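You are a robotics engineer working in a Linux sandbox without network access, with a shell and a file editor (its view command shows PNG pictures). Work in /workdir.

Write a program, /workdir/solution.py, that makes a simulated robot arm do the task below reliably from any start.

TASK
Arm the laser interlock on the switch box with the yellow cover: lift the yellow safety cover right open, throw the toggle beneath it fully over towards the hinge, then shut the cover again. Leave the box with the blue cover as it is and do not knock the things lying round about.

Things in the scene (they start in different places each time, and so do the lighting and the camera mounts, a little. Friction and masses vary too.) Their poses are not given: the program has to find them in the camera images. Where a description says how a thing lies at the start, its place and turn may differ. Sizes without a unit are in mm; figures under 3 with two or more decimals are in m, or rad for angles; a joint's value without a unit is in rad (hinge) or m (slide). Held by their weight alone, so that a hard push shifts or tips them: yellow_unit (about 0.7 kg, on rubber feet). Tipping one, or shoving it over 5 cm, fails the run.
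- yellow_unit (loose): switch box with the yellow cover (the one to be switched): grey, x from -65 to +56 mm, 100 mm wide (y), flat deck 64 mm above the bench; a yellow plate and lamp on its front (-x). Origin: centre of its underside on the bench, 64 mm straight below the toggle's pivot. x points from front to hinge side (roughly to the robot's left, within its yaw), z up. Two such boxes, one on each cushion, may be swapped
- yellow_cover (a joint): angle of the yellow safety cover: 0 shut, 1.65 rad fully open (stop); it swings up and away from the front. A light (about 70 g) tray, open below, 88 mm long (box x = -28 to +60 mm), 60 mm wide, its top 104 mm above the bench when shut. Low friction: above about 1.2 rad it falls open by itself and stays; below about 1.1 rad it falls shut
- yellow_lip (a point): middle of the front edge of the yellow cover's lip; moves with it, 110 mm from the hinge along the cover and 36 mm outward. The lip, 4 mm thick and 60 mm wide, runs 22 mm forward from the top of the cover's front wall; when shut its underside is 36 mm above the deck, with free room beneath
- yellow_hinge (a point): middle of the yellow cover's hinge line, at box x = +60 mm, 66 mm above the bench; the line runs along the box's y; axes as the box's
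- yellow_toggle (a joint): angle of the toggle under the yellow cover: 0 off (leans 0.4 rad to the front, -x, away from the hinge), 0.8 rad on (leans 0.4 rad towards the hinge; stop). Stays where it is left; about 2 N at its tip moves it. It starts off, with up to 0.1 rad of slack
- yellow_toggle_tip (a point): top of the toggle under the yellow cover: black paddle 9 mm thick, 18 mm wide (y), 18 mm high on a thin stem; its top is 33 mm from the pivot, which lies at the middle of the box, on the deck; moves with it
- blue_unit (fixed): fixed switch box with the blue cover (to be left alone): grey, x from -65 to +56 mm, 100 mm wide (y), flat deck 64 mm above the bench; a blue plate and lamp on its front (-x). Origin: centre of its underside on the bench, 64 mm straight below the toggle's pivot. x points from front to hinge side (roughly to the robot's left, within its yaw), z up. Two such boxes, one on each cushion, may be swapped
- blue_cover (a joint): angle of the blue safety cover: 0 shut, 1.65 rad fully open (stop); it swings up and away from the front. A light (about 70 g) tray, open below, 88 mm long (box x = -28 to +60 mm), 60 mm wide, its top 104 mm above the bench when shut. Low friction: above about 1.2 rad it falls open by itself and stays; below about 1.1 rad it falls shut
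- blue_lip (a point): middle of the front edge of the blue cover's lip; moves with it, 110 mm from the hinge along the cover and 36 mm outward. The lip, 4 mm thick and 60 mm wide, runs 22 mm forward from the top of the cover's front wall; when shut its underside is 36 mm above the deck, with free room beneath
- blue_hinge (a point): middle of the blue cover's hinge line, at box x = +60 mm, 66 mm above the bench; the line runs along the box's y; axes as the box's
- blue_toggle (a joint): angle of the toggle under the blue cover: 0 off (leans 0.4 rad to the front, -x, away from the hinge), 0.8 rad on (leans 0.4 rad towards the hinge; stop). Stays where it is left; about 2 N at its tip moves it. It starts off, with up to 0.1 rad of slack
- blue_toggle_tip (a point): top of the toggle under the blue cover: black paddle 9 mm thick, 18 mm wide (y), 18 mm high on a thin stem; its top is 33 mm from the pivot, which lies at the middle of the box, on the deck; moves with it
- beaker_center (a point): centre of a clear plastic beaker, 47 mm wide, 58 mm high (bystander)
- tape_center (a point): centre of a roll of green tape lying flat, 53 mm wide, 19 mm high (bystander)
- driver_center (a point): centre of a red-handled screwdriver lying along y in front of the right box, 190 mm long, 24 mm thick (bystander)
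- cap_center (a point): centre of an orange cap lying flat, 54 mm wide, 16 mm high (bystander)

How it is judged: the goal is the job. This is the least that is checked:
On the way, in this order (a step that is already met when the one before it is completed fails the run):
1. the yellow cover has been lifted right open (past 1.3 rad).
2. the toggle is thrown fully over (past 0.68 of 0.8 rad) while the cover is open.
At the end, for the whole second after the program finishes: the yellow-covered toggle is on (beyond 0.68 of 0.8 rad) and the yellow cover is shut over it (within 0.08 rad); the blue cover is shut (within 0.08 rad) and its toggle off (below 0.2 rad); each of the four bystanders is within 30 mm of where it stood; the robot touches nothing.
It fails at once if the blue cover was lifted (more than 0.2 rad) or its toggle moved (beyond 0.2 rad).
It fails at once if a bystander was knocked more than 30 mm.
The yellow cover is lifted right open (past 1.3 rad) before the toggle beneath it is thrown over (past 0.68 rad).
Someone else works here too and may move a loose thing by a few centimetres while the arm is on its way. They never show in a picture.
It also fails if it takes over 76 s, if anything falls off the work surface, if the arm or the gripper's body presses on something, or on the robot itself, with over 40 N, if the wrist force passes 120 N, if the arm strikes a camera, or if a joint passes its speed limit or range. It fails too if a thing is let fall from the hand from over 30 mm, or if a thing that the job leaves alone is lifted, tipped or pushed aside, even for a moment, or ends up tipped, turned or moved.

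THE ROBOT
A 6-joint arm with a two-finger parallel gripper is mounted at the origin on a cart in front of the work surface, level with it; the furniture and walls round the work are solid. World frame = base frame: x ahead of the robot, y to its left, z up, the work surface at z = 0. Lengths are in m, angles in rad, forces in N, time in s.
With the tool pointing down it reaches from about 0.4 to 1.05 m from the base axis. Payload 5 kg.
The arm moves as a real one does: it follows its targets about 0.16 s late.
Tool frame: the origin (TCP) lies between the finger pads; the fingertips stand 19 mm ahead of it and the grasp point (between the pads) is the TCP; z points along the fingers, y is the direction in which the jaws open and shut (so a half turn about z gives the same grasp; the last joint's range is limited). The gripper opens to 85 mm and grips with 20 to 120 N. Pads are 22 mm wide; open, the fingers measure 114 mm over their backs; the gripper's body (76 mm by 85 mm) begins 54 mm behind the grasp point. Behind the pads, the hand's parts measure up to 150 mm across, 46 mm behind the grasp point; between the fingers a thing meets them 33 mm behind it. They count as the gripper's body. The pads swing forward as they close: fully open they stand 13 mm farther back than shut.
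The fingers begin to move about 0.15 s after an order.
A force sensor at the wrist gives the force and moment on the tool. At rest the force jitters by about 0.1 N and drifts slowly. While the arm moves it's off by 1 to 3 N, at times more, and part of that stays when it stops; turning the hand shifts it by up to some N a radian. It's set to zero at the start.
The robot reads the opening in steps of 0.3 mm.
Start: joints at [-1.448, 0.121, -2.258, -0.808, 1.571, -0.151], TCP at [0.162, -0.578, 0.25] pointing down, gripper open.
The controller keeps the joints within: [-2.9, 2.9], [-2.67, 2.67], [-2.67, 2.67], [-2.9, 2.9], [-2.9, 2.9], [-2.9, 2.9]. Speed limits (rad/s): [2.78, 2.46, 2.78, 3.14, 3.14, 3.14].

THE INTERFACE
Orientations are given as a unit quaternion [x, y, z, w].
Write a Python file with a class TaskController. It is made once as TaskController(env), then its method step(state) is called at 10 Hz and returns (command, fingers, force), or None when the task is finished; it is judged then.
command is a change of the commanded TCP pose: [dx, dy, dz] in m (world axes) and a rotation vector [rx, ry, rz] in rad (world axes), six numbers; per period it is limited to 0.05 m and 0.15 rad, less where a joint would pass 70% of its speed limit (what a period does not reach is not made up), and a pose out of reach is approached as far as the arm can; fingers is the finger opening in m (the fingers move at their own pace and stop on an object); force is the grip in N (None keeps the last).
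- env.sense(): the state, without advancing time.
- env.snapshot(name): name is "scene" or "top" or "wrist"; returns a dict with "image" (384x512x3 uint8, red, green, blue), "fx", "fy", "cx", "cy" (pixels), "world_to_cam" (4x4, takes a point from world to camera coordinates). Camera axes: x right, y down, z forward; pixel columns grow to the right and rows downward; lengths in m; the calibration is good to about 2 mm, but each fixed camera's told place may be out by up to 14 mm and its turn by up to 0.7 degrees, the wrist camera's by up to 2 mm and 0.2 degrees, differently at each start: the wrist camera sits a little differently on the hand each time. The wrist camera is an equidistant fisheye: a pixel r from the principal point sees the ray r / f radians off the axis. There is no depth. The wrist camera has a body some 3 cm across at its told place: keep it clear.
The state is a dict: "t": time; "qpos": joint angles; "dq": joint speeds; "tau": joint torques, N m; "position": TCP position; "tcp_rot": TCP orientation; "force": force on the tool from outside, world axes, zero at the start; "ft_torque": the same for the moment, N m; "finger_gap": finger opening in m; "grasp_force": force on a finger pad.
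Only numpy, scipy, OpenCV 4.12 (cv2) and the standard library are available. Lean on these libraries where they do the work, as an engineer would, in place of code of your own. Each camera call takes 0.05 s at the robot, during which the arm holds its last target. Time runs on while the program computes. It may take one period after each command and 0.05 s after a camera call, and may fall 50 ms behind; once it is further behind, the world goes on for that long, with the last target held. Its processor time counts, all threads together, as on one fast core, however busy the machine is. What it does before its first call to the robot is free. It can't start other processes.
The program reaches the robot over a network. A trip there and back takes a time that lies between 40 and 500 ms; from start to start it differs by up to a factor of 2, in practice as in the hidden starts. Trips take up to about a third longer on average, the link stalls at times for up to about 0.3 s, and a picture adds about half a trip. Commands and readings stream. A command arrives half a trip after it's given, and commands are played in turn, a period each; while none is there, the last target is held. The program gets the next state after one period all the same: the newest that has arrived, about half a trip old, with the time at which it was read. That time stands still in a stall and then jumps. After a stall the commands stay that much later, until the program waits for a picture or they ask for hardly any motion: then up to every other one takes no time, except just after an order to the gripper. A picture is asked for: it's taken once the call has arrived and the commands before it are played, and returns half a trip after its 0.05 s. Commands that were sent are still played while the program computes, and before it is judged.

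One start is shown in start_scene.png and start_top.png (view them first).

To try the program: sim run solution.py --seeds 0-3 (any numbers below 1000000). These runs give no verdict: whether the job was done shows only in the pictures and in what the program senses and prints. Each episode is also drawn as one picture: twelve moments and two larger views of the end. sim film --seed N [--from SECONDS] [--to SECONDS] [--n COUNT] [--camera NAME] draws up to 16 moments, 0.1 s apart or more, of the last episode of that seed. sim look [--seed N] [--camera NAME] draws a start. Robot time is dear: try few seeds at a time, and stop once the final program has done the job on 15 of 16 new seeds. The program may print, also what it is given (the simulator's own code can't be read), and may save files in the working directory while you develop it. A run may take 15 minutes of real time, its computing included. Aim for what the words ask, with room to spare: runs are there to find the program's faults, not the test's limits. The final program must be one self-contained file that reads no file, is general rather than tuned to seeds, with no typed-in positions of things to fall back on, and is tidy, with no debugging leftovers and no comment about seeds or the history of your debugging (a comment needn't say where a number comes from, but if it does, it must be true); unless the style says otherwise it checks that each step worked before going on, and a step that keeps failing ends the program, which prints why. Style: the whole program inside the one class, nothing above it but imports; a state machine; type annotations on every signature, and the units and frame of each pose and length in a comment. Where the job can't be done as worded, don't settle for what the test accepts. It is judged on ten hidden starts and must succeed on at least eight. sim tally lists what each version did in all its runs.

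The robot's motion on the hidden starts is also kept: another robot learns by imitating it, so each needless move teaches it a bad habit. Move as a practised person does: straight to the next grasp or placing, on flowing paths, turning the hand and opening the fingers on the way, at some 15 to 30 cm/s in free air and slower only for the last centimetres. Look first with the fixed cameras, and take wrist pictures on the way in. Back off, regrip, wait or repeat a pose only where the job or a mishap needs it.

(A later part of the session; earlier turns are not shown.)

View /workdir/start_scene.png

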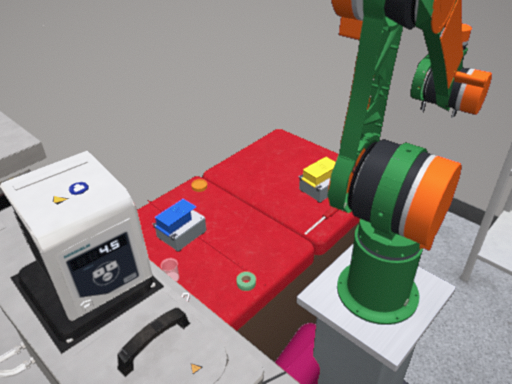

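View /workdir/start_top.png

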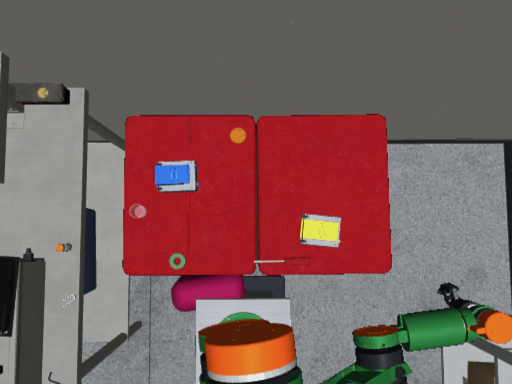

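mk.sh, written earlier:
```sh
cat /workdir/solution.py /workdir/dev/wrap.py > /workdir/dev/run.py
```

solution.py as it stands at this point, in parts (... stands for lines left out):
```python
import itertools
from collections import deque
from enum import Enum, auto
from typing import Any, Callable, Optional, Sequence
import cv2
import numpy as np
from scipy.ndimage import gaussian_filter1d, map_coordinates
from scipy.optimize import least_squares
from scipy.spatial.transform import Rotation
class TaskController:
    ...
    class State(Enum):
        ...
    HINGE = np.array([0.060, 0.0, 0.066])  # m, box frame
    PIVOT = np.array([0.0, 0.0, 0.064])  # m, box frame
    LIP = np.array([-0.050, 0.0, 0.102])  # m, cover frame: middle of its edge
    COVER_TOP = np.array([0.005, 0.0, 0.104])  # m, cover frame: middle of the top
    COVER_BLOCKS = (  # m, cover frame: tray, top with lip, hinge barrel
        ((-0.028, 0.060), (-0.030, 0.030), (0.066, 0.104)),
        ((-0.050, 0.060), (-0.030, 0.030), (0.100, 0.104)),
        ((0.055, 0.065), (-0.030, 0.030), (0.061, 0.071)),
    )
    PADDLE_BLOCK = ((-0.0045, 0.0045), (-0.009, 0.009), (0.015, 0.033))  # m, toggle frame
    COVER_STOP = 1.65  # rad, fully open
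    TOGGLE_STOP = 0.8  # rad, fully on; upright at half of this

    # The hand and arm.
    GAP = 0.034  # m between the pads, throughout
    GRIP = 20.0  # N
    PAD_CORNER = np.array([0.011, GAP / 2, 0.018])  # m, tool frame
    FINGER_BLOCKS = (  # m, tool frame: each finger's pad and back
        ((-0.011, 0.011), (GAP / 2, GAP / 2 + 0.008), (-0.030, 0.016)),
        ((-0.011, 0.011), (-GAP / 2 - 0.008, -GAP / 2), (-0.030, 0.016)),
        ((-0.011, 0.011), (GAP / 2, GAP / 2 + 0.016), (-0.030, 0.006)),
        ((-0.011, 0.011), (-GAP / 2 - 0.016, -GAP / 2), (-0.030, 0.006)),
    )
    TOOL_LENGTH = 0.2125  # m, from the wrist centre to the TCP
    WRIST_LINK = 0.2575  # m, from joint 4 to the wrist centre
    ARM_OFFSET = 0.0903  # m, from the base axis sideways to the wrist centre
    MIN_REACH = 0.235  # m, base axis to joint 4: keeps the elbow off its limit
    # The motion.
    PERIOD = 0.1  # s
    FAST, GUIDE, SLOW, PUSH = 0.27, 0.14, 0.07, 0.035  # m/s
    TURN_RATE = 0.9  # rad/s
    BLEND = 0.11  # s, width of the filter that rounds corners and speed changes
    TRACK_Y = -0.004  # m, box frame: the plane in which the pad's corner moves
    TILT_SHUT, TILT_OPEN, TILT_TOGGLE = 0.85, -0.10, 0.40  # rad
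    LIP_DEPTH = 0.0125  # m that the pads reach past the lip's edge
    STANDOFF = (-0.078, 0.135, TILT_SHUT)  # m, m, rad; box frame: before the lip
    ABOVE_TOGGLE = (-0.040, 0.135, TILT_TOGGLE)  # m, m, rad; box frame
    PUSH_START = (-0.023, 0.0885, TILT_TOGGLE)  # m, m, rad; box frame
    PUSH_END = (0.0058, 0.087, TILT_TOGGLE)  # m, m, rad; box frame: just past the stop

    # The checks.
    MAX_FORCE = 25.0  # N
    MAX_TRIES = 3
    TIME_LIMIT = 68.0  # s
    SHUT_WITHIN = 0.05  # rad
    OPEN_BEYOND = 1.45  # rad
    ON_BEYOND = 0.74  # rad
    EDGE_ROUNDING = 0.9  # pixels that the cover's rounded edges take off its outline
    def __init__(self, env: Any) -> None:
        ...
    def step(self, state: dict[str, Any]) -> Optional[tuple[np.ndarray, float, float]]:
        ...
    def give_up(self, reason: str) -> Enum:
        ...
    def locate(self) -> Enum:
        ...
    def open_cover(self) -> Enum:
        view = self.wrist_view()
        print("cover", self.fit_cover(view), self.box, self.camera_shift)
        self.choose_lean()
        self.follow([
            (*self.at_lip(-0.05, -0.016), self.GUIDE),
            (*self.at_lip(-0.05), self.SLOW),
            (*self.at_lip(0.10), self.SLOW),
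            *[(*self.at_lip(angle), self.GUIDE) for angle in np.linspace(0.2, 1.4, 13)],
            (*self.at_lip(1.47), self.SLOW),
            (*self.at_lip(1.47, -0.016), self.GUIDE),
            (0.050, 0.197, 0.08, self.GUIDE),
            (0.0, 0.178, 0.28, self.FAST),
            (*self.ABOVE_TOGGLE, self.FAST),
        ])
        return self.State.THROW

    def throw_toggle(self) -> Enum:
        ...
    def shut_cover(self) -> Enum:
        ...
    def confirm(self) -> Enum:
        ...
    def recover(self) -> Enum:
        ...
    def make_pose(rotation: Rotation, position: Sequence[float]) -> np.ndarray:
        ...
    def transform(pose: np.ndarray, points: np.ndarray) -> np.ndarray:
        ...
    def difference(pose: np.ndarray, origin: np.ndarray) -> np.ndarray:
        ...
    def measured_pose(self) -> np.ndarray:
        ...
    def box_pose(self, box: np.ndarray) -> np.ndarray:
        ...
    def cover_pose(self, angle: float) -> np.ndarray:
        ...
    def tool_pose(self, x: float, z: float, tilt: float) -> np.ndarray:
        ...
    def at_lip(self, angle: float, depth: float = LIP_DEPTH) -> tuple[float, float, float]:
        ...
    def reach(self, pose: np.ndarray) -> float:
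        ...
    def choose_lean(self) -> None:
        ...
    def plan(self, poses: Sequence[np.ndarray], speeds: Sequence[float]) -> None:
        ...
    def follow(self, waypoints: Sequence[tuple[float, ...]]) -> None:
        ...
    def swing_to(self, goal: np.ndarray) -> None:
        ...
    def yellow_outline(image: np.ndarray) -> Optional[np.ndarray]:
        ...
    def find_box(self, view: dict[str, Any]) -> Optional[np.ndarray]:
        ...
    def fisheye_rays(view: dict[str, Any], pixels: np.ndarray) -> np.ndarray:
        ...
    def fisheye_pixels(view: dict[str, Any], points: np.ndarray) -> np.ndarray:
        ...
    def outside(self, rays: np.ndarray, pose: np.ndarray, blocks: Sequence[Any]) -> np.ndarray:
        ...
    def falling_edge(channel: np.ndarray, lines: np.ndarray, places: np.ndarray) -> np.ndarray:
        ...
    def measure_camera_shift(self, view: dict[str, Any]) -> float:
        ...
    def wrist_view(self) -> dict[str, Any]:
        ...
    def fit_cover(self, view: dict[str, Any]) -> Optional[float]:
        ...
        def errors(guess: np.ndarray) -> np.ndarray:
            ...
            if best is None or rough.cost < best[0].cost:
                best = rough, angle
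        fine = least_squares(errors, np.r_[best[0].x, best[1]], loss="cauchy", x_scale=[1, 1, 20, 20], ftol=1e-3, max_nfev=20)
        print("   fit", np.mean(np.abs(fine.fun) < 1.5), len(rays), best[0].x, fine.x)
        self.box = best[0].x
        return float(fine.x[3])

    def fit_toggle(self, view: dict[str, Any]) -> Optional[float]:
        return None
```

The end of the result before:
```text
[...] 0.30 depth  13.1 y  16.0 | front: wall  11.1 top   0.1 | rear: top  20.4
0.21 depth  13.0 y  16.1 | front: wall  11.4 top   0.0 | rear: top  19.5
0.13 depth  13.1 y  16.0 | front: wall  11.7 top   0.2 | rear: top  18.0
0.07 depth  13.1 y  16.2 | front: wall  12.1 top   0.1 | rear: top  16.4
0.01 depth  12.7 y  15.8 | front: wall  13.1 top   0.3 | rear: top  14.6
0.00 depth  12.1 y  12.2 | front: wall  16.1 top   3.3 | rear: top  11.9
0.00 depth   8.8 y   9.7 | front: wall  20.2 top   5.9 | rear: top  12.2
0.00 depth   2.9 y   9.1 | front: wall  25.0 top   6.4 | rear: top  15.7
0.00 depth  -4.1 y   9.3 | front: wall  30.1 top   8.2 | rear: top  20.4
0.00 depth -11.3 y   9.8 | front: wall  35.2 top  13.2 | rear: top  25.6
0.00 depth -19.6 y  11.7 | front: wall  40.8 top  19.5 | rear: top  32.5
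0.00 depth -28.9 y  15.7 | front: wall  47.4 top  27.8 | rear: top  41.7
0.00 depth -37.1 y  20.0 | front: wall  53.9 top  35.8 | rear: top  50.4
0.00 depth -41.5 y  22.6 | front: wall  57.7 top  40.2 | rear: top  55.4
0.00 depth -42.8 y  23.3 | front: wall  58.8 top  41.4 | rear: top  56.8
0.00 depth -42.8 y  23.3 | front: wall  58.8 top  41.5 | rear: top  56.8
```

```bash
cd /workdir; sed -i 's/LIP_DEPTH = 0.0125/LIP_DEPTH = 0.014/; s/at_lip(-0.05/at_lip(-0.06/g' solution.py; sh dev/mk.sh; sim run dev/run.py --seeds 1; sim run dev/run.py --seeds 11
```

```text
seed 1: ran (16.17 s, 0.07 s of it while the program computed)
  peaks (forces smoothed over 0.04 s; joint_speed as a share of its limit): {'wrist_N': 3.08, 'joint_speed': 0.33}
  printed:
      t=0.00 -> OPEN cpu 0.033 lean 0.50
       fit 0.9850746268656716 201 [ 0.4122 -0.2619  1.8062] [ 0.4117 -0.2614  1.7989 -0.0068]
    cover -0.006842886333594631 [ 0.4122 -0.2619  1.8062] -0.001830022949101701
      t=3.32 -> THROW cpu 0.078 lean 0.45
       fit 0.9804878048780488 205 [ 0.4112 -0.2599  1.8046] [ 0.411  -0.2598  1.7972  1.6375]
    cover 1.6374576175426927 [ 0.4112 -0.2599  1.8046] None
      t=7.23 -> SHUT cpu 0.034 lean 0.45
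       fit 0.8518518518518519 189 [ 0.4101 -0.2602  1.795 ] [ 0.4099 -0.26    1.789   1.6367]
    toggle None 1.6366632023275074 [ 0.4101 -0.2602  1.795 ]
      t=9.50 -> CONFIRM cpu 0.047 lean 0.45
       fit 0.9834254143646409 181 [ 0.4121 -0.2619  1.8037] [ 0.4115 -0.2614  1.7934 -0.0081]
    cover -0.008089359606442689 [ 0.4121 -0.2619  1.8037]
      t=14.30 -> DONE cpu 0.143 lean 0.45
    /workdir/dev/r_0.401_-0.236.pkl q3 -2.5 qmax [1.45 0.55 2.5  0.81 1.6  1.23] F 2.8
seed 1 drawn, picture: /workdir/pics/film_8_1.png
1 run
seed 11: ran (16.07 s)
  peaks (forces smoothed over 0.04 s; joint_speed as a share of its limit): {'wrist_N': 3.75, 'joint_speed': 0.32}
  printed:
      t=0.00 -> OPEN cpu 0.022 lean 0.45
       fit 0.9385474860335196 179 [0.4653 0.046  1.0618] [0.4654 0.0461 1.0598 0.0004]
    cover 0.0003909983777403064 [0.4653 0.046  1.0618] 7.253166564736443e-06
      t=3.59 -> THROW cpu 0.072 lean 0.40
       fit 0.9609756097560975 205 [0.4659 0.0469 1.0667] [0.4655 0.0473 1.0545 1.6315]
    cover 1.6314612739033036 [0.4659 0.0469 1.0667] None
      t=7.67 -> SHUT cpu 0.066 lean 0.40
       fit 0.8686868686868687 198 [0.4652 0.0475 1.0597] [0.4649 0.0478 1.0443 1.6302]
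    toggle None 1.6302241323438305 [0.4652 0.0475 1.0597]
      t=9.78 -> CONFIRM cpu 0.043 lean 0.40
       fit 0.9382022471910112 178 [0.4652 0.0462 1.0598] [0.4653 0.0462 1.0581 0.0017]
    cover 0.0017473106353411308 [0.4652 0.0462 1.0598]
      t=14.43 -> DONE cpu 0.049 lean 0.40
    /workdir/dev/r_0.450_0.045.pkl q3 -2.52 qmax [1.45 0.22 2.52 0.81 2.32 0.59] F 3.9
seed 11 drawn, picture: /workdir/pics/film_9_11.png
1 run
```

```bash
cd /workdir; cat > dev/v3.py <<'E'
import pickle,cv2,numpy as np,sys
sys.path.insert(0,'.')
from solution import TaskController as C
from scipy.spatial.transform import Rotation as R
np.set_printoptions(precision=1,suppress=True,linewidth=200)
rows=[];c=C(None)
for f in sys.argv[1:]:
    log,pics,he,sh=pickle.load(open(f,'rb'))
    rows.append(np.hstack([p['image'][...,::-1] for p in pics[2:6]]))
    for st,T,s,box,lean in log:
        if s=='SHUT' or (s=='CONFIRM' and st['t']<t1+1):
            if s=='SHUT': t1=st['t']
            B=np.linalg.inv(c.box_pose(box));M=c.make_pose(R.from_quat(st['tcp_rot']),st['position'])
            print('%.2f'%st['t'],c.transform(B@M,c.PAD_CORNER)*1e3,c.transform(B@T,c.PAD_CORNER)*1e3,B[:3,:3]@st['force'],'%.1f'%(st['finger_gap']*1e3))
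cv2.imwrite('dev/v.png',np.vstack(rows))
E
python3 dev/v3.py dev/r_0.401_-0.236.pkl dev/r_0.450_0.045.pkl
```

View /workdir/dev/v.png

View /workdir/pics/film_9_11.png

```text
7.23 [ -3.6  -5.8 177.3] [-41.9  -4.5 134.4] [-0.4 -0.2 -0.4] 34.0
7.81 [-42.6  -4.8 138.5] [-40.5  -4.5 131. ] [ 0.6 -0.4  0.2] 34.0
7.88 [-42.7  -4.9 138.8] [-37.3  -4.3 123.2] [ 0.5 -0.4 -0.2] 34.0
7.99 [-42.8  -5.  138. ] [-32.9  -4.2 112.6] [ 0.5 -0.5  0.4] 34.0
8.09 [-42.3  -4.7 136.4] [-28.8  -4.1 102.6] [ 0.7 -0.1 -0. ] 34.0
8.19 [-42.8  -5.3 134.8] [-25.5  -4.   95.2] [ 0.6 -0.4  0.1] 34.0
8.30 [-41.4  -5.7 129.7] [-22.4  -4.   90.7] [ 0.5 -0.2  0.9] 34.0
8.40 [-36.7  -4.9 120.1] [-19.1  -4.   88.7] [ 0.2 -0.7  0.5] 34.0
8.50 [-31.1  -3.7 108.8] [-15.7  -4.   88.1] [ 0.5 -0.5 -0.5] 34.0
8.60 [-26.9  -3.2  99.6] [-12.2  -4.   87.9] [ 1.2 -0.2 -0.8] 34.0
8.71 [-24.3  -3.2  93.8] [-8.7 -4.  87.8] [ 0.3 -0.2 -0.5] 34.0
8.78 [-23.1  -3.8  91.8] [-5.2 -4.  87.6] [ 0.3 -0.5 -0.3] 34.0
8.88 [-20.4  -4.1  89.9] [-1.7 -4.  87.4] [ 0.1 -0.2 -0.1] 34.0
9.01 [-15.8  -3.8  88.4] [ 1.6 -4.  87.2] [-2.  -0.2  0.3] 34.0
9.11 [-12.7  -4.   88.5] [ 4.1 -4.  87.1] [-2.4  0.1  1. ] 34.0
9.21 [-9.5 -4.2 88.8] [ 5.4 -4.  87. ] [-2.1 -0.2  1.8] 34.0
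9.31 [-6.  -4.3 88.7] [ 5.8 -4.  87. ] [-1.8 -0.6  1.7] 34.0
9.40 [-2.6 -4.2 88.3] [ 5.8 -4.  87. ] [-1.7 -0.6  1.7] 34.0
9.50 [ 0.9 -5.2 87.8] [ 5.7 -5.  87.3] [-1.5 -0.9  2. ] 34.0
10.00 [ 5.3 -5.1 87.6] [ 4.9 -4.9 89. ] [-1.1 -0.6  0.9] 34.0
10.11 [ 5.3 -5.1 87.6] [ 3.2 -4.7 92.9] [-1.1 -0.5  1.3] 34.0
10.21 [ 5.4 -5.  87.5] [  1.   -4.4 100.6] [-1.1 -1.1  1.4] 34.0
10.30 [ 5.4 -5.  87.5] [ -0.2  -4.1 114.4] [-1.2 -1.1  1.1] 34.0
7.67 [-34.6  -4.8 148.1] [-40.9  -3.8 134.4] [-0.5  0.4  0. ] 34.0
8.07 [-41.   -4.4 137. ] [-39.6  -3.8 131. ] [-0.2 -0.2  0.2] 34.0
8.18 [-40.9  -4.2 136.6] [-36.6  -3.8 123.1] [ 0.  -0.2  0.1] 34.0
8.28 [-40.9  -4.3 136. ] [-32.5  -3.9 112.4] [-0.3 -0.4  0.3] 34.0
8.37 [-40.4  -5.2 135.2] [-28.6  -4.  102.4] [-0.5 -0.2  0.3] 34.0
8.47 [-38.6  -6.7 131.8] [-25.4  -4.   95.1] [-0.1 -0.6  0.4] 34.0
8.57 [-36.4  -5.9 125. ] [-22.3  -4.   90.7] [-0.6 -0.4  0.2] 34.0
8.68 [-32.8  -5.2 114.5] [-19.1  -4.   88.7] [-0.3 -0.3  0.3] 34.0
8.78 [-29.2  -4.1 103.6] [-15.6  -4.   88.1] [ 0.  -0.3  0.1] 34.0
8.86 [-26.6  -2.9  95.7] [-12.1  -4.   87.9] [-0.2 -0.7  0.1] 34.0
8.97 [-23.1  -2.2  89.1] [-8.6 -4.  87.8] [-0.4 -0.1 -0.4] 34.0
9.07 [-19.9  -2.4  87.8] [-5.1 -4.  87.6] [-0.4 -0.3 -0.3] 34.0
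9.18 [-16.4  -2.9  88.5] [-1.6 -4.  87.4] [-0.4 -0.2  0.1] 34.0
9.28 [-12.8  -4.1  89.5] [ 1.7 -4.  87.2] [-2.9  1.4  1.3] 34.0
9.38 [-8.8 -4.8 89.5] [ 4.2 -4.  87.1] [-2.7  0.1  2.1] 34.0
9.47 [-5.9 -4.8 88.9] [ 5.4 -4.  87. ] [-2.9 -0.7  2.1] 34.0
9.57 [-2.2 -4.4 88. ] [ 5.8 -4.  87. ] [-2.7 -1.   2.6] 34.0
9.65 [ 0.2 -4.2 87.7] [ 5.8 -4.  87. ] [-2.  -1.3  2.8] 34.0
9.78 [ 3.3 -5.  87.5] [ 5.5 -4.8 87.3] [-1.7 -1.1  2.4] 34.0
10.14 [ 5.2 -4.9 87.5] [ 4.8 -4.7 89. ] [-2.1 -0.9  0.6] 34.0
10.23 [ 5.2 -5.  87.5] [ 3.1 -4.5 92.9] [-2.3 -1.   0.6] 34.0
10.35 [ 5.2 -5.  87.5] [  0.9  -4.3 100.7] [-2.  -0.8  0.5] 34.0
10.44 [ 5.2 -4.6 87.6] [ -0.2  -4.1 114.6] [-1.3 -1.5  0.2] 34.0
10.53 [ 4.6 -3.8 88.9] [  2.5  -4.  134.8] [ 0.3 -0.2 -0.6] 34.0
10.64 [ 2.9 -3.5 93.9] [ 11.2  -4.  157. ] [-0.1 -0.2 -0.1] 34.0
```

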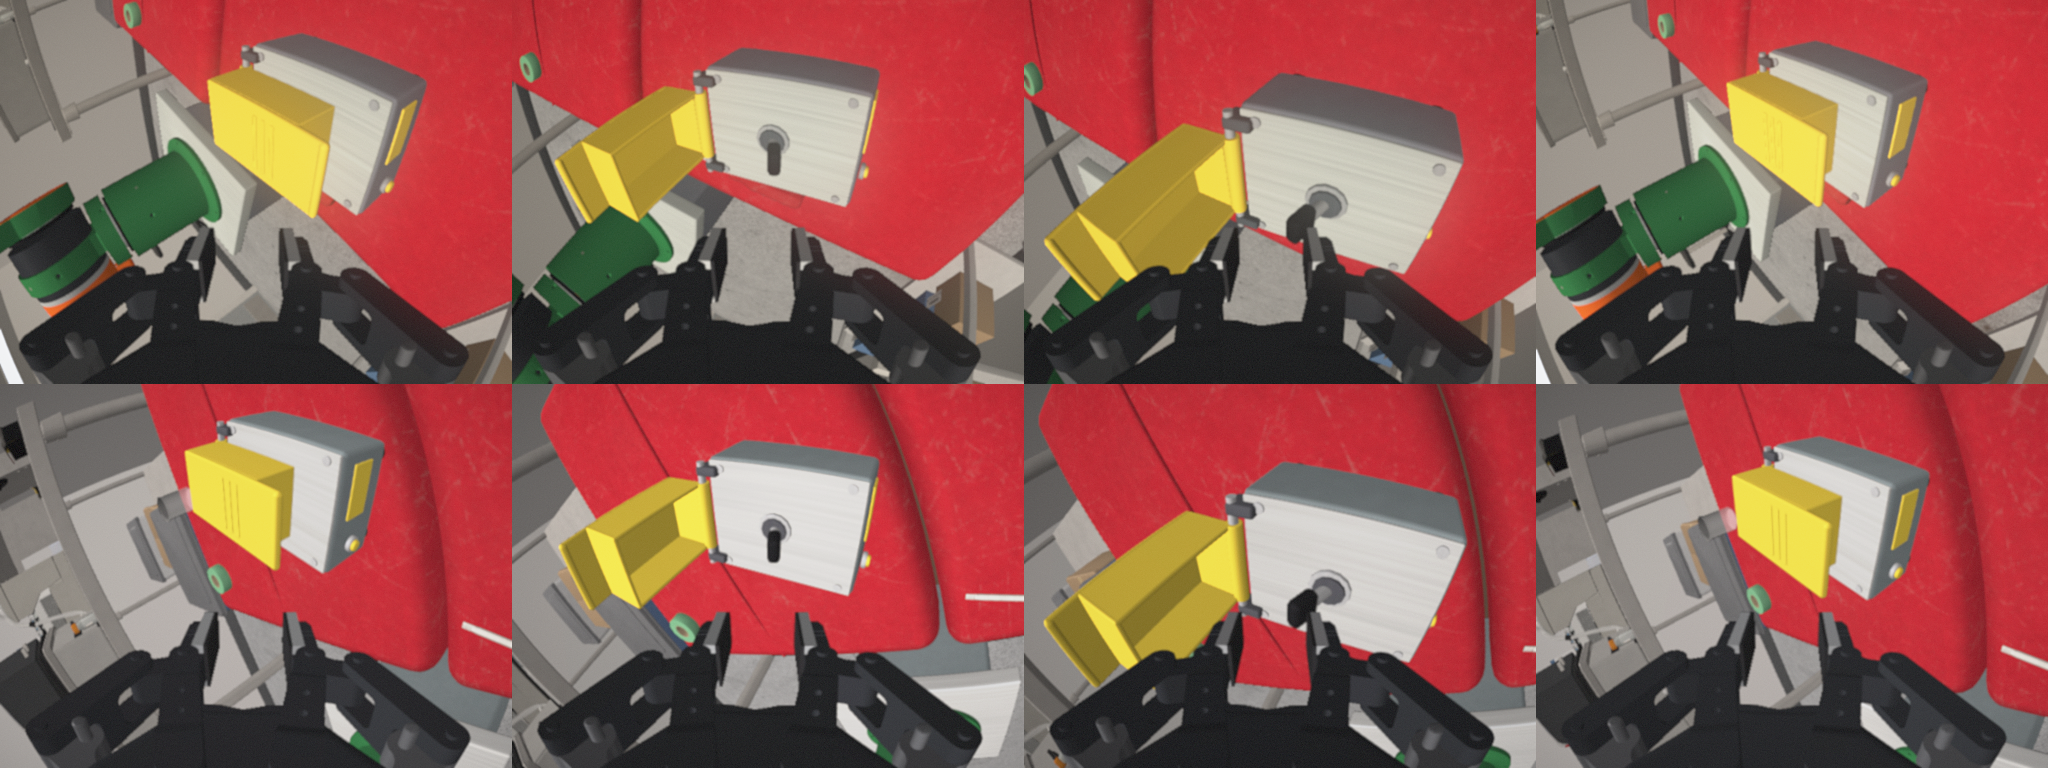

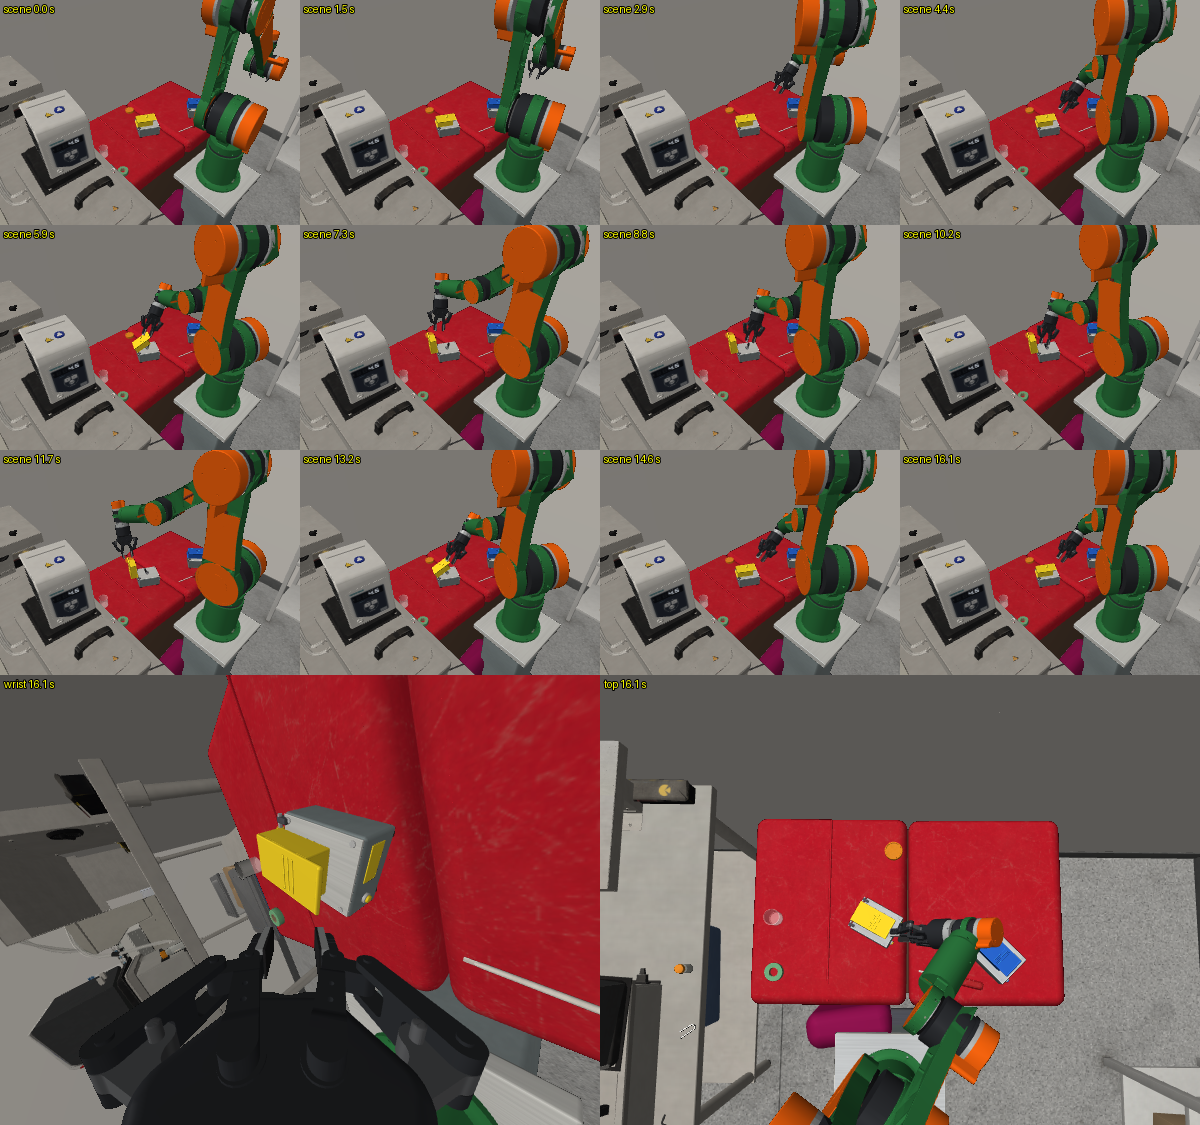

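```bash
cd /workdir; cat > dev/cal.py <<'E'

Base2 = TaskController
class TaskController(Base2):
    k = 0
    PUSH_END = (0.002, 0.087, 0.4)
    def shut_cover(s):
        if s.k == 8:
            return s.State.DONE
        if s.k % 1 == 0:
            s.wrist_view()
            st = s.env.sense(); B = np.linalg.inv(s.box_pose(s.box))
            print(s.k, s.transform(B @ s.measured_pose(), s.PAD_CORNER) * 1e3, B[:3, :3] @ np.mean([l[0]['force'] for l in s.log[-1:]] + [st['force']], 0))
        s.k += 1
        s.follow([(0.002 + .0011 * s.k, 0.087, 0.4, 0.02)]); s.path.append(s.path[-1])
        return s.State.SHUT
E
cat dev/run.py dev/cal.py | sed 's#dev/r_#dev/c_#' > dev/runcal.py; sim run dev/runcal.py --seeds 28; sim run dev/runcal.py --seeds 31;  sim run dev/runcal.py --seeds 1
```

```text
seed 28: ran (19.81 s)
  peaks (forces smoothed over 0.04 s; joint_speed as a share of its limit): {'wrist_N': 18.28, 'joint_speed': 0.32}
  printed:
      t=0.00 -> OPEN cpu 0.032 lean 0.75
       fit 0.9805825242718447 206 [0.4655 0.121  0.7874] [ 0.4656  0.1214  0.7804 -0.0039]
    cover -0.003902430350244436 [0.4655 0.121  0.7874] -0.001494213165149035
      t=4.28 -> THROW cpu 0.054 lean 0.70
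       fit 0.9014778325123153 203 [0.4653 0.122  0.7823] [0.4655 0.1223 0.7821 1.645 ]
    cover 1.6449634900110905 [0.4653 0.122  0.7823] None
      t=8.30 -> SHUT cpu 0.043 lean 0.70
    0 [ 1.6154 -4.2303 87.5018] [-2.5498 -0.5625  1.8397]
      t=10.43 -> SHUT cpu 0.005 lean 0.70
    1 [ 2.8936 -4.2731 87.4548] [-2.0383  0.1104  0.9484]
      t=11.38 -> SHUT cpu 0.005 lean 0.70
    2 [ 3.9807 -4.2582 87.4289] [-1.9206 -0.0348  0.6982]
      t=12.40 -> SHUT cpu 0.005 lean 0.70
    3 [ 5.082  -4.2548 87.4219] [-2.1911  0.0065 -0.1005]
      t=13.35 -> SHUT cpu 0.006 lean 0.70
    4 [ 6.1833 -4.2639 87.4371] [-2.5848 -0.0561 -0.067 ]
      t=14.33 -> SHUT cpu 0.009 lean 0.70
    5 [ 7.3215 -4.3249 87.4889] [-3.7131 -0.1674  1.3304]
      t=15.38 -> SHUT cpu 0.006 lean 0.70
    6 [ 8.4907 -4.3701 87.5412] [-5.1349 -0.3593  4.8988]
      t=16.32 -> SHUT cpu 0.005 lean 0.70
    7 [ 9.6956 -4.4811 87.6901] [-6.8283 -0.0424  8.85  ]
      t=17.30 -> SHUT cpu 0.007 lean 0.70
    /workdir/dev/c_0.460_0.138.pkl q3 -2.53 qmax [1.45 0.27 2.53 0.81 2.45 0.7 ] F 14.5
seed 28 drawn, picture: /workdir/pics/film_10_28.png
1 run
seed 31: ran (17.59 s)
  peaks (forces smoothed over 0.04 s; joint_speed as a share of its limit): {'wrist_N': 10.32, 'joint_speed': 0.33}
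  printed:
      t=0.00 -> OPEN cpu 0.018 lean 0.00
       fit 0.9932432432432432 148 [ 0.6011 -0.2966  1.5214] [ 0.6008 -0.2959  1.5161 -0.0102]
    cover -0.010214420056059005 [ 0.6011 -0.2966  1.5214] 0.0007175305768432408
      t=3.02 -> THROW cpu 0.086 lean 0.00
       fit 0.9951456310679612 206 [ 0.6008 -0.2954  1.5139] [ 0.6007 -0.2951  1.5083  1.6258]
    cover 1.6257921232273906 [ 0.6008 -0.2954  1.5139] None
      t=6.90 -> SHUT cpu 0.051 lean 0.00
    0 [ 1.4894 -4.1479 87.5897] [-2.37    0.1568  2.9378]
      t=8.89 -> SHUT cpu 0.008 lean 0.00
    1 [ 2.8185 -4.0554 87.4854] [-1.9571 -0.1108  2.3474]
      t=9.91 -> SHUT cpu 0.006 lean 0.00
    2 [ 3.8977 -4.0409 87.4821] [-1.9995 -0.0168  1.4705]
      t=10.77 -> SHUT cpu 0.005 lean 0.00
    3 [ 4.9863 -4.0396 87.4782] [-2.0998 -0.2056  0.5616]
      t=11.67 -> SHUT cpu 0.005 lean 0.00
    4 [ 6.0785 -4.0383 87.4858] [-2.2986 -0.0356 -0.6157]
      t=12.54 -> SHUT cpu 0.005 lean 0.00
    5 [ 7.1192 -4.092  87.5657] [-2.6403  0.3399 -0.7466]
      t=13.42 -> SHUT cpu 0.008 lean 0.00
    6 [ 8.1874 -4.1637 87.6501] [-3.8508  0.4948  1.3475]
      t=14.38 -> SHUT cpu 0.007 lean 0.00
    7 [ 9.1073 -4.2207 87.7277] [-5.3871  0.6082  4.9667]
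      t=15.24 -> SHUT cpu 0.006 lean 0.00
    /workdir/dev/c_0.612_-0.285.pkl q3 -2.26 qmax [1.45 0.64 2.26 1.03 2.14 1.  ] F 10.0
seed 31 drawn, picture: /workdir/pics/film_11_31.png
1 run
seed 1: ran (18.87 s, 0.05 s of it while the program computed)
  peaks (forces smoothed over 0.04 s; joint_speed as a share of its limit): {'wrist_N': 3.13, 'joint_speed': 0.32}
  printed:
      t=0.00 -> OPEN cpu 0.029 lean 0.50
       fit 0.9850746268656716 201 [ 0.4122 -0.2619  1.8062] [ 0.4117 -0.2614  1.7989 -0.0068]
    cover -0.006842886333594631 [ 0.4122 -0.2619  1.8062] -0.001830022949101701
      t=3.32 -> THROW cpu 0.079 lean 0.45
       fit 0.9802955665024631 203 [ 0.4113 -0.2599  1.8056] [ 0.411  -0.2598  1.7982  1.6376]
    cover 1.6375940060488263 [ 0.4113 -0.2599  1.8056] None
      t=7.28 -> SHUT cpu 0.054 lean 0.45
    0 [ 1.4317 -4.0616 87.5733] [-1.7429 -0.3563  2.0479]
      t=9.43 -> SHUT cpu 0.006 lean 0.45
    1 [ 2.7828 -3.9769 87.488 ] [-1.427  -0.8543  1.8358]
      t=10.45 -> SHUT cpu 0.008 lean 0.45
    2 [ 3.8735 -3.9801 87.4997] [-1.4969 -0.91    1.0925]
      t=11.46 -> SHUT cpu 0.007 lean 0.45
    3 [ 4.9805 -3.9805 87.5197] [-1.3923 -0.8109  0.4793]
      t=12.46 -> SHUT cpu 0.007 lean 0.45
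    4 [ 6.0739 -3.9775 87.5165] [-1.4367 -0.7518 -0.12  ]
      t=13.42 -> SHUT cpu 0.005 lean 0.45
    5 [ 7.1305 -3.9896 87.5331] [-1.6393 -0.6326 -0.8454]
      t=14.36 -> SHUT cpu 0.008 lean 0.45
    6 [ 8.282  -3.9763 87.5232] [-1.7971 -0.4152 -0.87  ]
      t=15.37 -> SHUT cpu 0.006 lean 0.45
    7 [ 9.3832 -3.991  87.5288] [-1.8874 -0.1664 -1.0677]
      t=16.34 -> SHUT cpu 0.008 lean 0.45
    /workdir/dev/c_0.401_-0.236.pkl q3 -2.49 qmax [1.45 0.55 2.49 0.81 1.6  1.23] F 3.0
seed 1 drawn, picture: /workdir/pics/film_12_1.png
1 run
```

```bash
cd /workdir; cat > dev/v4.py <<'E'
import pickle,cv2,numpy as np,sys,itertools,glob
sys.path.insert(0,'.')
from solution import TaskController as C
from scipy.spatial.transform import Rotation as R
rows=[];c=C(None)
for f in sorted(glob.glob('dev/c_*.pkl')):
    log,pics,he,sh=pickle.load(open(f,'rb'));row=[];box=log[-1][3]
    for i,a in((3,-.4),(4,.4),(8,.4),(11,.4)):
        d=pics[i];S=c.make_pose(R.identity(),sh*he[:3,1]);W=S@d['world_to_cam']@c.box_pose(box)
        o=(c.fisheye_pixels(d,c.transform(W,np.array([0.005,0,.08])))-45).astype(int)
        im=cv2.resize(d['image'][o[1]:o[1]+90,o[0]:o[0]+90,::-1],None,fx=5,fy=5,interpolation=cv2.INTER_CUBIC)
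        P=c.transform(W@c.make_pose(R.from_euler('y',a),c.PIVOT),np.array(list(itertools.product(*c.PADDLE_BLOCK))))
        t=np.linspace(0,6.28,16);ring=c.transform(W,np.c_[.011*np.cos(t),.011*np.sin(t),0*t+.064])
        for p in c.fisheye_pixels(d,np.r_[P,ring,c.transform(S@he,c.PAD_CORNER[None])]): cv2.circle(im,tuple(((p-o+.5)*5).astype(int)),2,(0,255,0),-1)
        row.append(im)
    rows.append(np.hstack(row))
cv2.imwrite('dev/v.png',np.vstack(rows))
E
python3 dev/v4.py
```

View /workdir/dev/v.png

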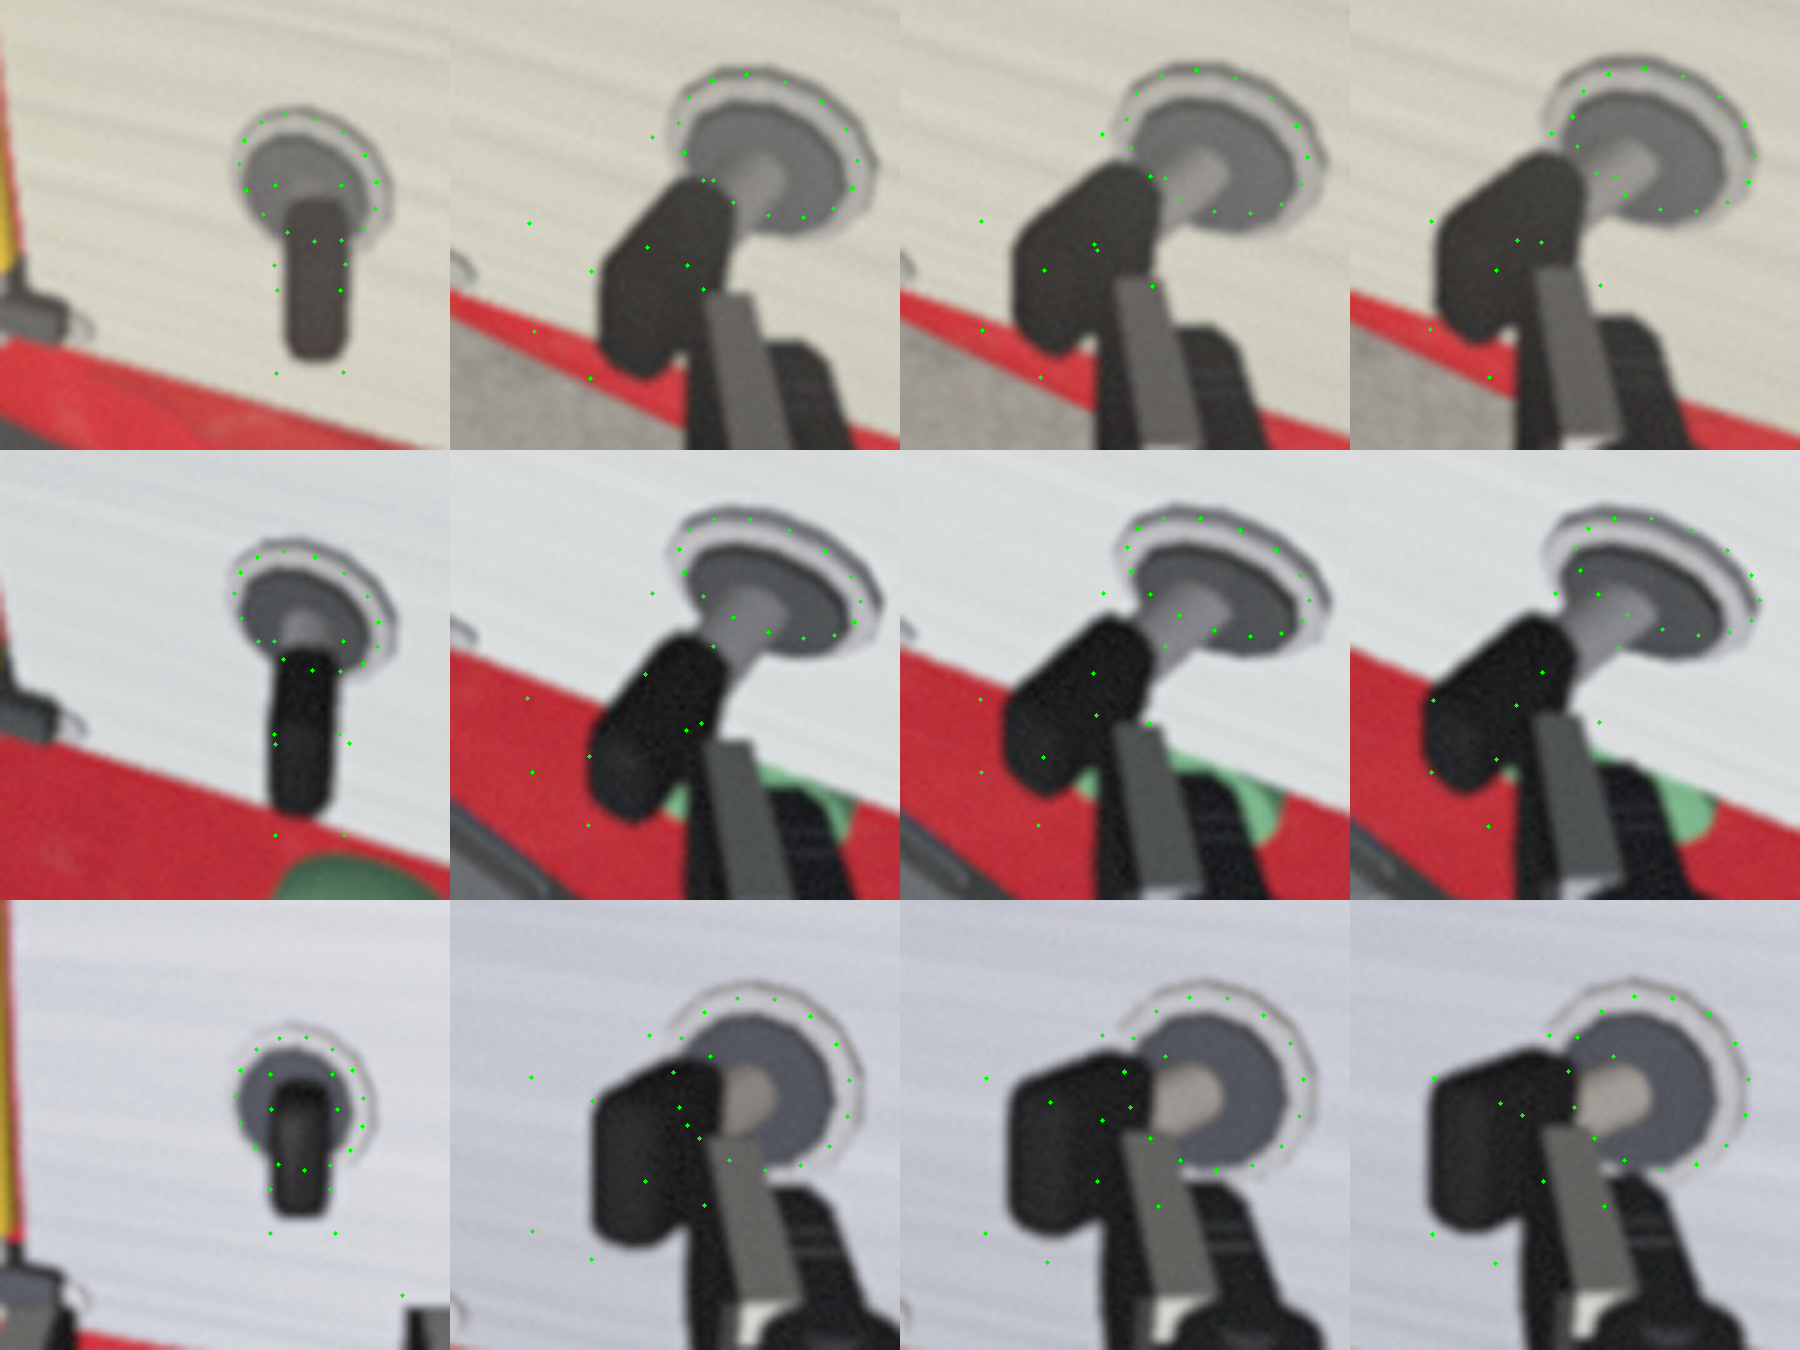

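```bash
cd /workdir; python3 - <<'E'
s=open('solution.py').read()
i=s.index("    def fit_toggle")
s=s[:i]+'''    def fit_toggle(self, view: dict[str, Any]) -> Optional[float]:
        """The toggle's angle at which the paddle's outline best parts dark from light."""
        box = view["world_to_cam"] @ self.box_pose(self.box)
        middle = self.transform(box, self.PIVOT + [0, 0, np.mean(self.PADDLE_CORE[2])])
        window = np.mgrid[-50:51, -40:41].reshape(2, -1).T
        pixels = window + np.round(self.fisheye_pixels(view, middle))
        rays = self.fisheye_rays(view, pixels)
        free = self.outside(rays, view["tool_to_cam"], self.FINGER_BLOCKS) > 0.01
        shade = map_coordinates(view["image"].max(axis=2), pixels[free, ::-1].T, order=0, mode="nearest")
        shade, rays = np.minimum(shade, 160.0), rays[free]
        angles = np.arange(-0.1, 0.96, 0.0125)
        contrasts = []
        for angle in angles:
            paddle = self.make_pose(Rotation.from_rotvec([0, angle - self.TOGGLE_STOP / 2, 0]), self.PIVOT)
            miss = self.outside(rays, box @ paddle, [self.PADDLE_CORE])
            miss = (miss - self.PADDLE_ROUNDING / np.linalg.norm(middle)) * view["fx"]
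            weights = np.exp(-0.5 * (miss / 2.0) ** 2) * np.abs(miss) + 1e-12
            contrasts.append(np.average(shade, weights=weights * (miss > 0) + 1e-12)
                             - np.average(shade, weights=weights * (miss < 0) + 1e-12))
        best = int(np.argmax(contrasts))
        self.dbg = contrasts[best]
        return float(angles[best])
'''
s=s.replace("    COVER_STOP =","""    PADDLE_ROUNDING = 0.003  # m, grown round the core
    PADDLE_CORE = ((-0.0015, 0.0015), (-0.006, 0.006), (0.018, 0.030))  # m, toggle frame
    COVER_STOP =""")
open('solution.py','w').write(s)
E
cat > dev/tog.py <<'E'
import pickle,cv2,numpy as np,sys,itertools,glob,io,contextlib,time
sys.path.insert(0,'.')
from solution import TaskController as C
from scipy.spatial.transform import Rotation as R
np.set_printoptions(precision=2,suppress=True,linewidth=200)
class E:
    def snapshot(s,n): return s.d
e=E()
for f in sys.argv[1:]:
    log,pics,he,sh=pickle.load(open(f,'rb'));c=C(e);c.hand_eye=he;c.camera_shift=sh;print(f,sh);b0=None
    for d in pics[2:]:
        e.d=d;v=c.wrist_view();c.box=d['box'].copy();t0=time.process_time()
        with contextlib.redirect_stdout(io.StringIO()): a=c.fit_cover(v)
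        t1=time.process_time();t=c.fit_toggle(v);t2=time.process_time()
        if d['state']=='THROW': b0=np.linalg.inv(c.box_pose(c.box))
        T=np.linalg.inv(d['world_to_cam'])@he
        if b0 is not None: print(d['state'],'cover %.3f toggle %.3f con %.0f'%(a,t,c.dbg),'box',(b0@c.box_pose(c.box))[:2,3]*1e3,'pad',c.transform(b0@T,c.PAD_CORNER)*1e3,'%.3f %.3f'%(t1-t0,t2-t1))
E
python3 dev/tog.py dev/c_*.pkl dev/r_*.pkl
```

```text
dev/c_0.401_-0.236.pkl -0.001830022949101701
THROW cover 1.638 toggle -0.038 con 58 box [-0.  0.] pad [-40.69  -3.61 136.77] 0.040 0.095
SHUT cover 1.638 toggle 0.550 con 68 box [0.07 1.02] pad [ 1.35 -4.03 87.59] 0.051 0.065
SHUT cover 1.638 toggle 0.600 con 69 box [0.07 1.04] pad [ 2.76 -3.97 87.49] 0.051 0.075
SHUT cover 1.637 toggle 0.637 con 68 box [0.02 1.07] pad [ 3.85 -3.98 87.51] 0.044 0.073
SHUT cover 1.637 toggle 0.687 con 66 box [0.04 1.38] pad [ 4.97 -3.97 87.5 ] 0.044 0.073
SHUT cover 1.636 toggle 0.725 con 67 box [0.01 1.16] pad [ 6.07 -3.96 87.49] 0.046 0.064
SHUT cover 1.636 toggle 0.762 con 64 box [0.03 1.5 ] pad [ 7.13 -3.98 87.53] 0.040 0.066
SHUT cover 1.636 toggle 0.762 con 65 box [1.05 1.47] pad [ 8.26 -3.96 87.5 ] 0.047 0.077
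SHUT cover 1.636 toggle 0.762 con 64 box [2.17 1.56] pad [ 9.36 -3.97 87.5 ] 0.048 0.070
dev/c_0.460_0.138.pkl -0.001494213165149035
THROW cover 1.645 toggle 0.037 con 90 box [0. 0.] pad [-39.67  -5.2  140.56] 0.049 0.114
SHUT cover 1.643 toggle 0.612 con 88 box [-0.19  1.34] pad [ 1.46 -4.2  87.41] 0.062 0.098
SHUT cover 1.643 toggle 0.675 con 88 box [-0.27  1.39] pad [ 2.87 -4.28 87.45] 0.070 0.090
SHUT cover 1.643 toggle 0.712 con 88 box [-0.18  1.18] pad [ 3.95 -4.26 87.42] 0.048 0.084
SHUT cover 1.643 toggle 0.750 con 88 box [-0.24  1.19] pad [ 5.04 -4.26 87.43] 0.055 0.085
SHUT cover 1.644 toggle 0.800 con 89 box [-0.22  1.5 ] pad [ 6.12 -4.28 87.43] 0.046 0.087
SHUT cover 1.659 toggle 0.800 con 97 box [0.61 1.14] pad [ 7.3  -4.34 87.52] 0.072 0.089
SHUT cover 1.672 toggle 0.800 con 100 box [1.37 0.86] pad [ 8.44 -4.37 87.54] 0.056 0.090
SHUT cover 1.687 toggle 0.812 con 102 box [2.1  0.66] pad [ 9.64 -4.48 87.68] 0.065 0.088
dev/c_0.612_-0.285.pkl 0.0007175305768432408
THROW cover 1.626 toggle 0.012 con 77 box [0. 0.] pad [-40.96  -4.1  137.95] 0.052 0.108
SHUT cover 1.676 toggle 0.562 con 81 box [0.41 0.62] pad [ 1.47 -4.17 87.61] 0.058 0.086
SHUT cover 1.673 toggle 0.625 con 81 box [0.39 0.7 ] pad [ 2.79 -4.04 87.47] 0.056 0.078
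SHUT cover 1.673 toggle 0.650 con 80 box [0.42 0.79] pad [ 3.88 -4.03 87.47] 0.051 0.077
SHUT cover 1.672 toggle 0.700 con 83 box [0.45 0.73] pad [ 4.98 -4.03 87.47] 0.069 0.092
SHUT cover 1.672 toggle 0.737 con 81 box [0.43 0.88] pad [ 6.06 -4.02 87.47] 0.065 0.096
SHUT cover 1.680 toggle 0.775 con 80 box [0.65 1.11] pad [ 7.12 -4.09 87.56] 0.074 0.072
SHUT cover 1.695 toggle 0.812 con 68 box [1.16 1.95] pad [ 8.13 -4.18 87.65] 0.044 0.071
SHUT cover 1.710 toggle 0.837 con 64 box [1.6  2.36] pad [ 9.06 -4.22 87.71] 0.076 0.091
dev/r_0.401_-0.236.pkl -0.001830022949101701
THROW cover 1.637 toggle -0.025 con 58 box [0. 0.] pad [-40.74  -3.71 136.69] 0.048 0.112
SHUT cover 1.637 toggle 0.687 con 67 box [-0.    1.12] pad [ 5.17 -4.01 87.59] 0.060 0.085
CONFIRM cover -0.008 toggle 0.950 con -0 box [-2.12 -0.41] pad [-78.74  -2.78 134.44] 0.059 0.107
dev/r_0.450_0.045.pkl 7.253166564736443e-06
THROW cover 1.631 toggle 0.012 con 90 box [0. 0.] pad [-42.06  -4.09 137.75] 0.053 0.118
SHUT cover 1.630 toggle 0.737 con 92 box [0.15 0.81] pad [ 5.17 -4.1  87.41] 0.057 0.105
CONFIRM cover 0.002 toggle 0.237 con 0 box [-0.95  0.27] pad [-77.76  -5.82 136.66] 0.056 0.124
```

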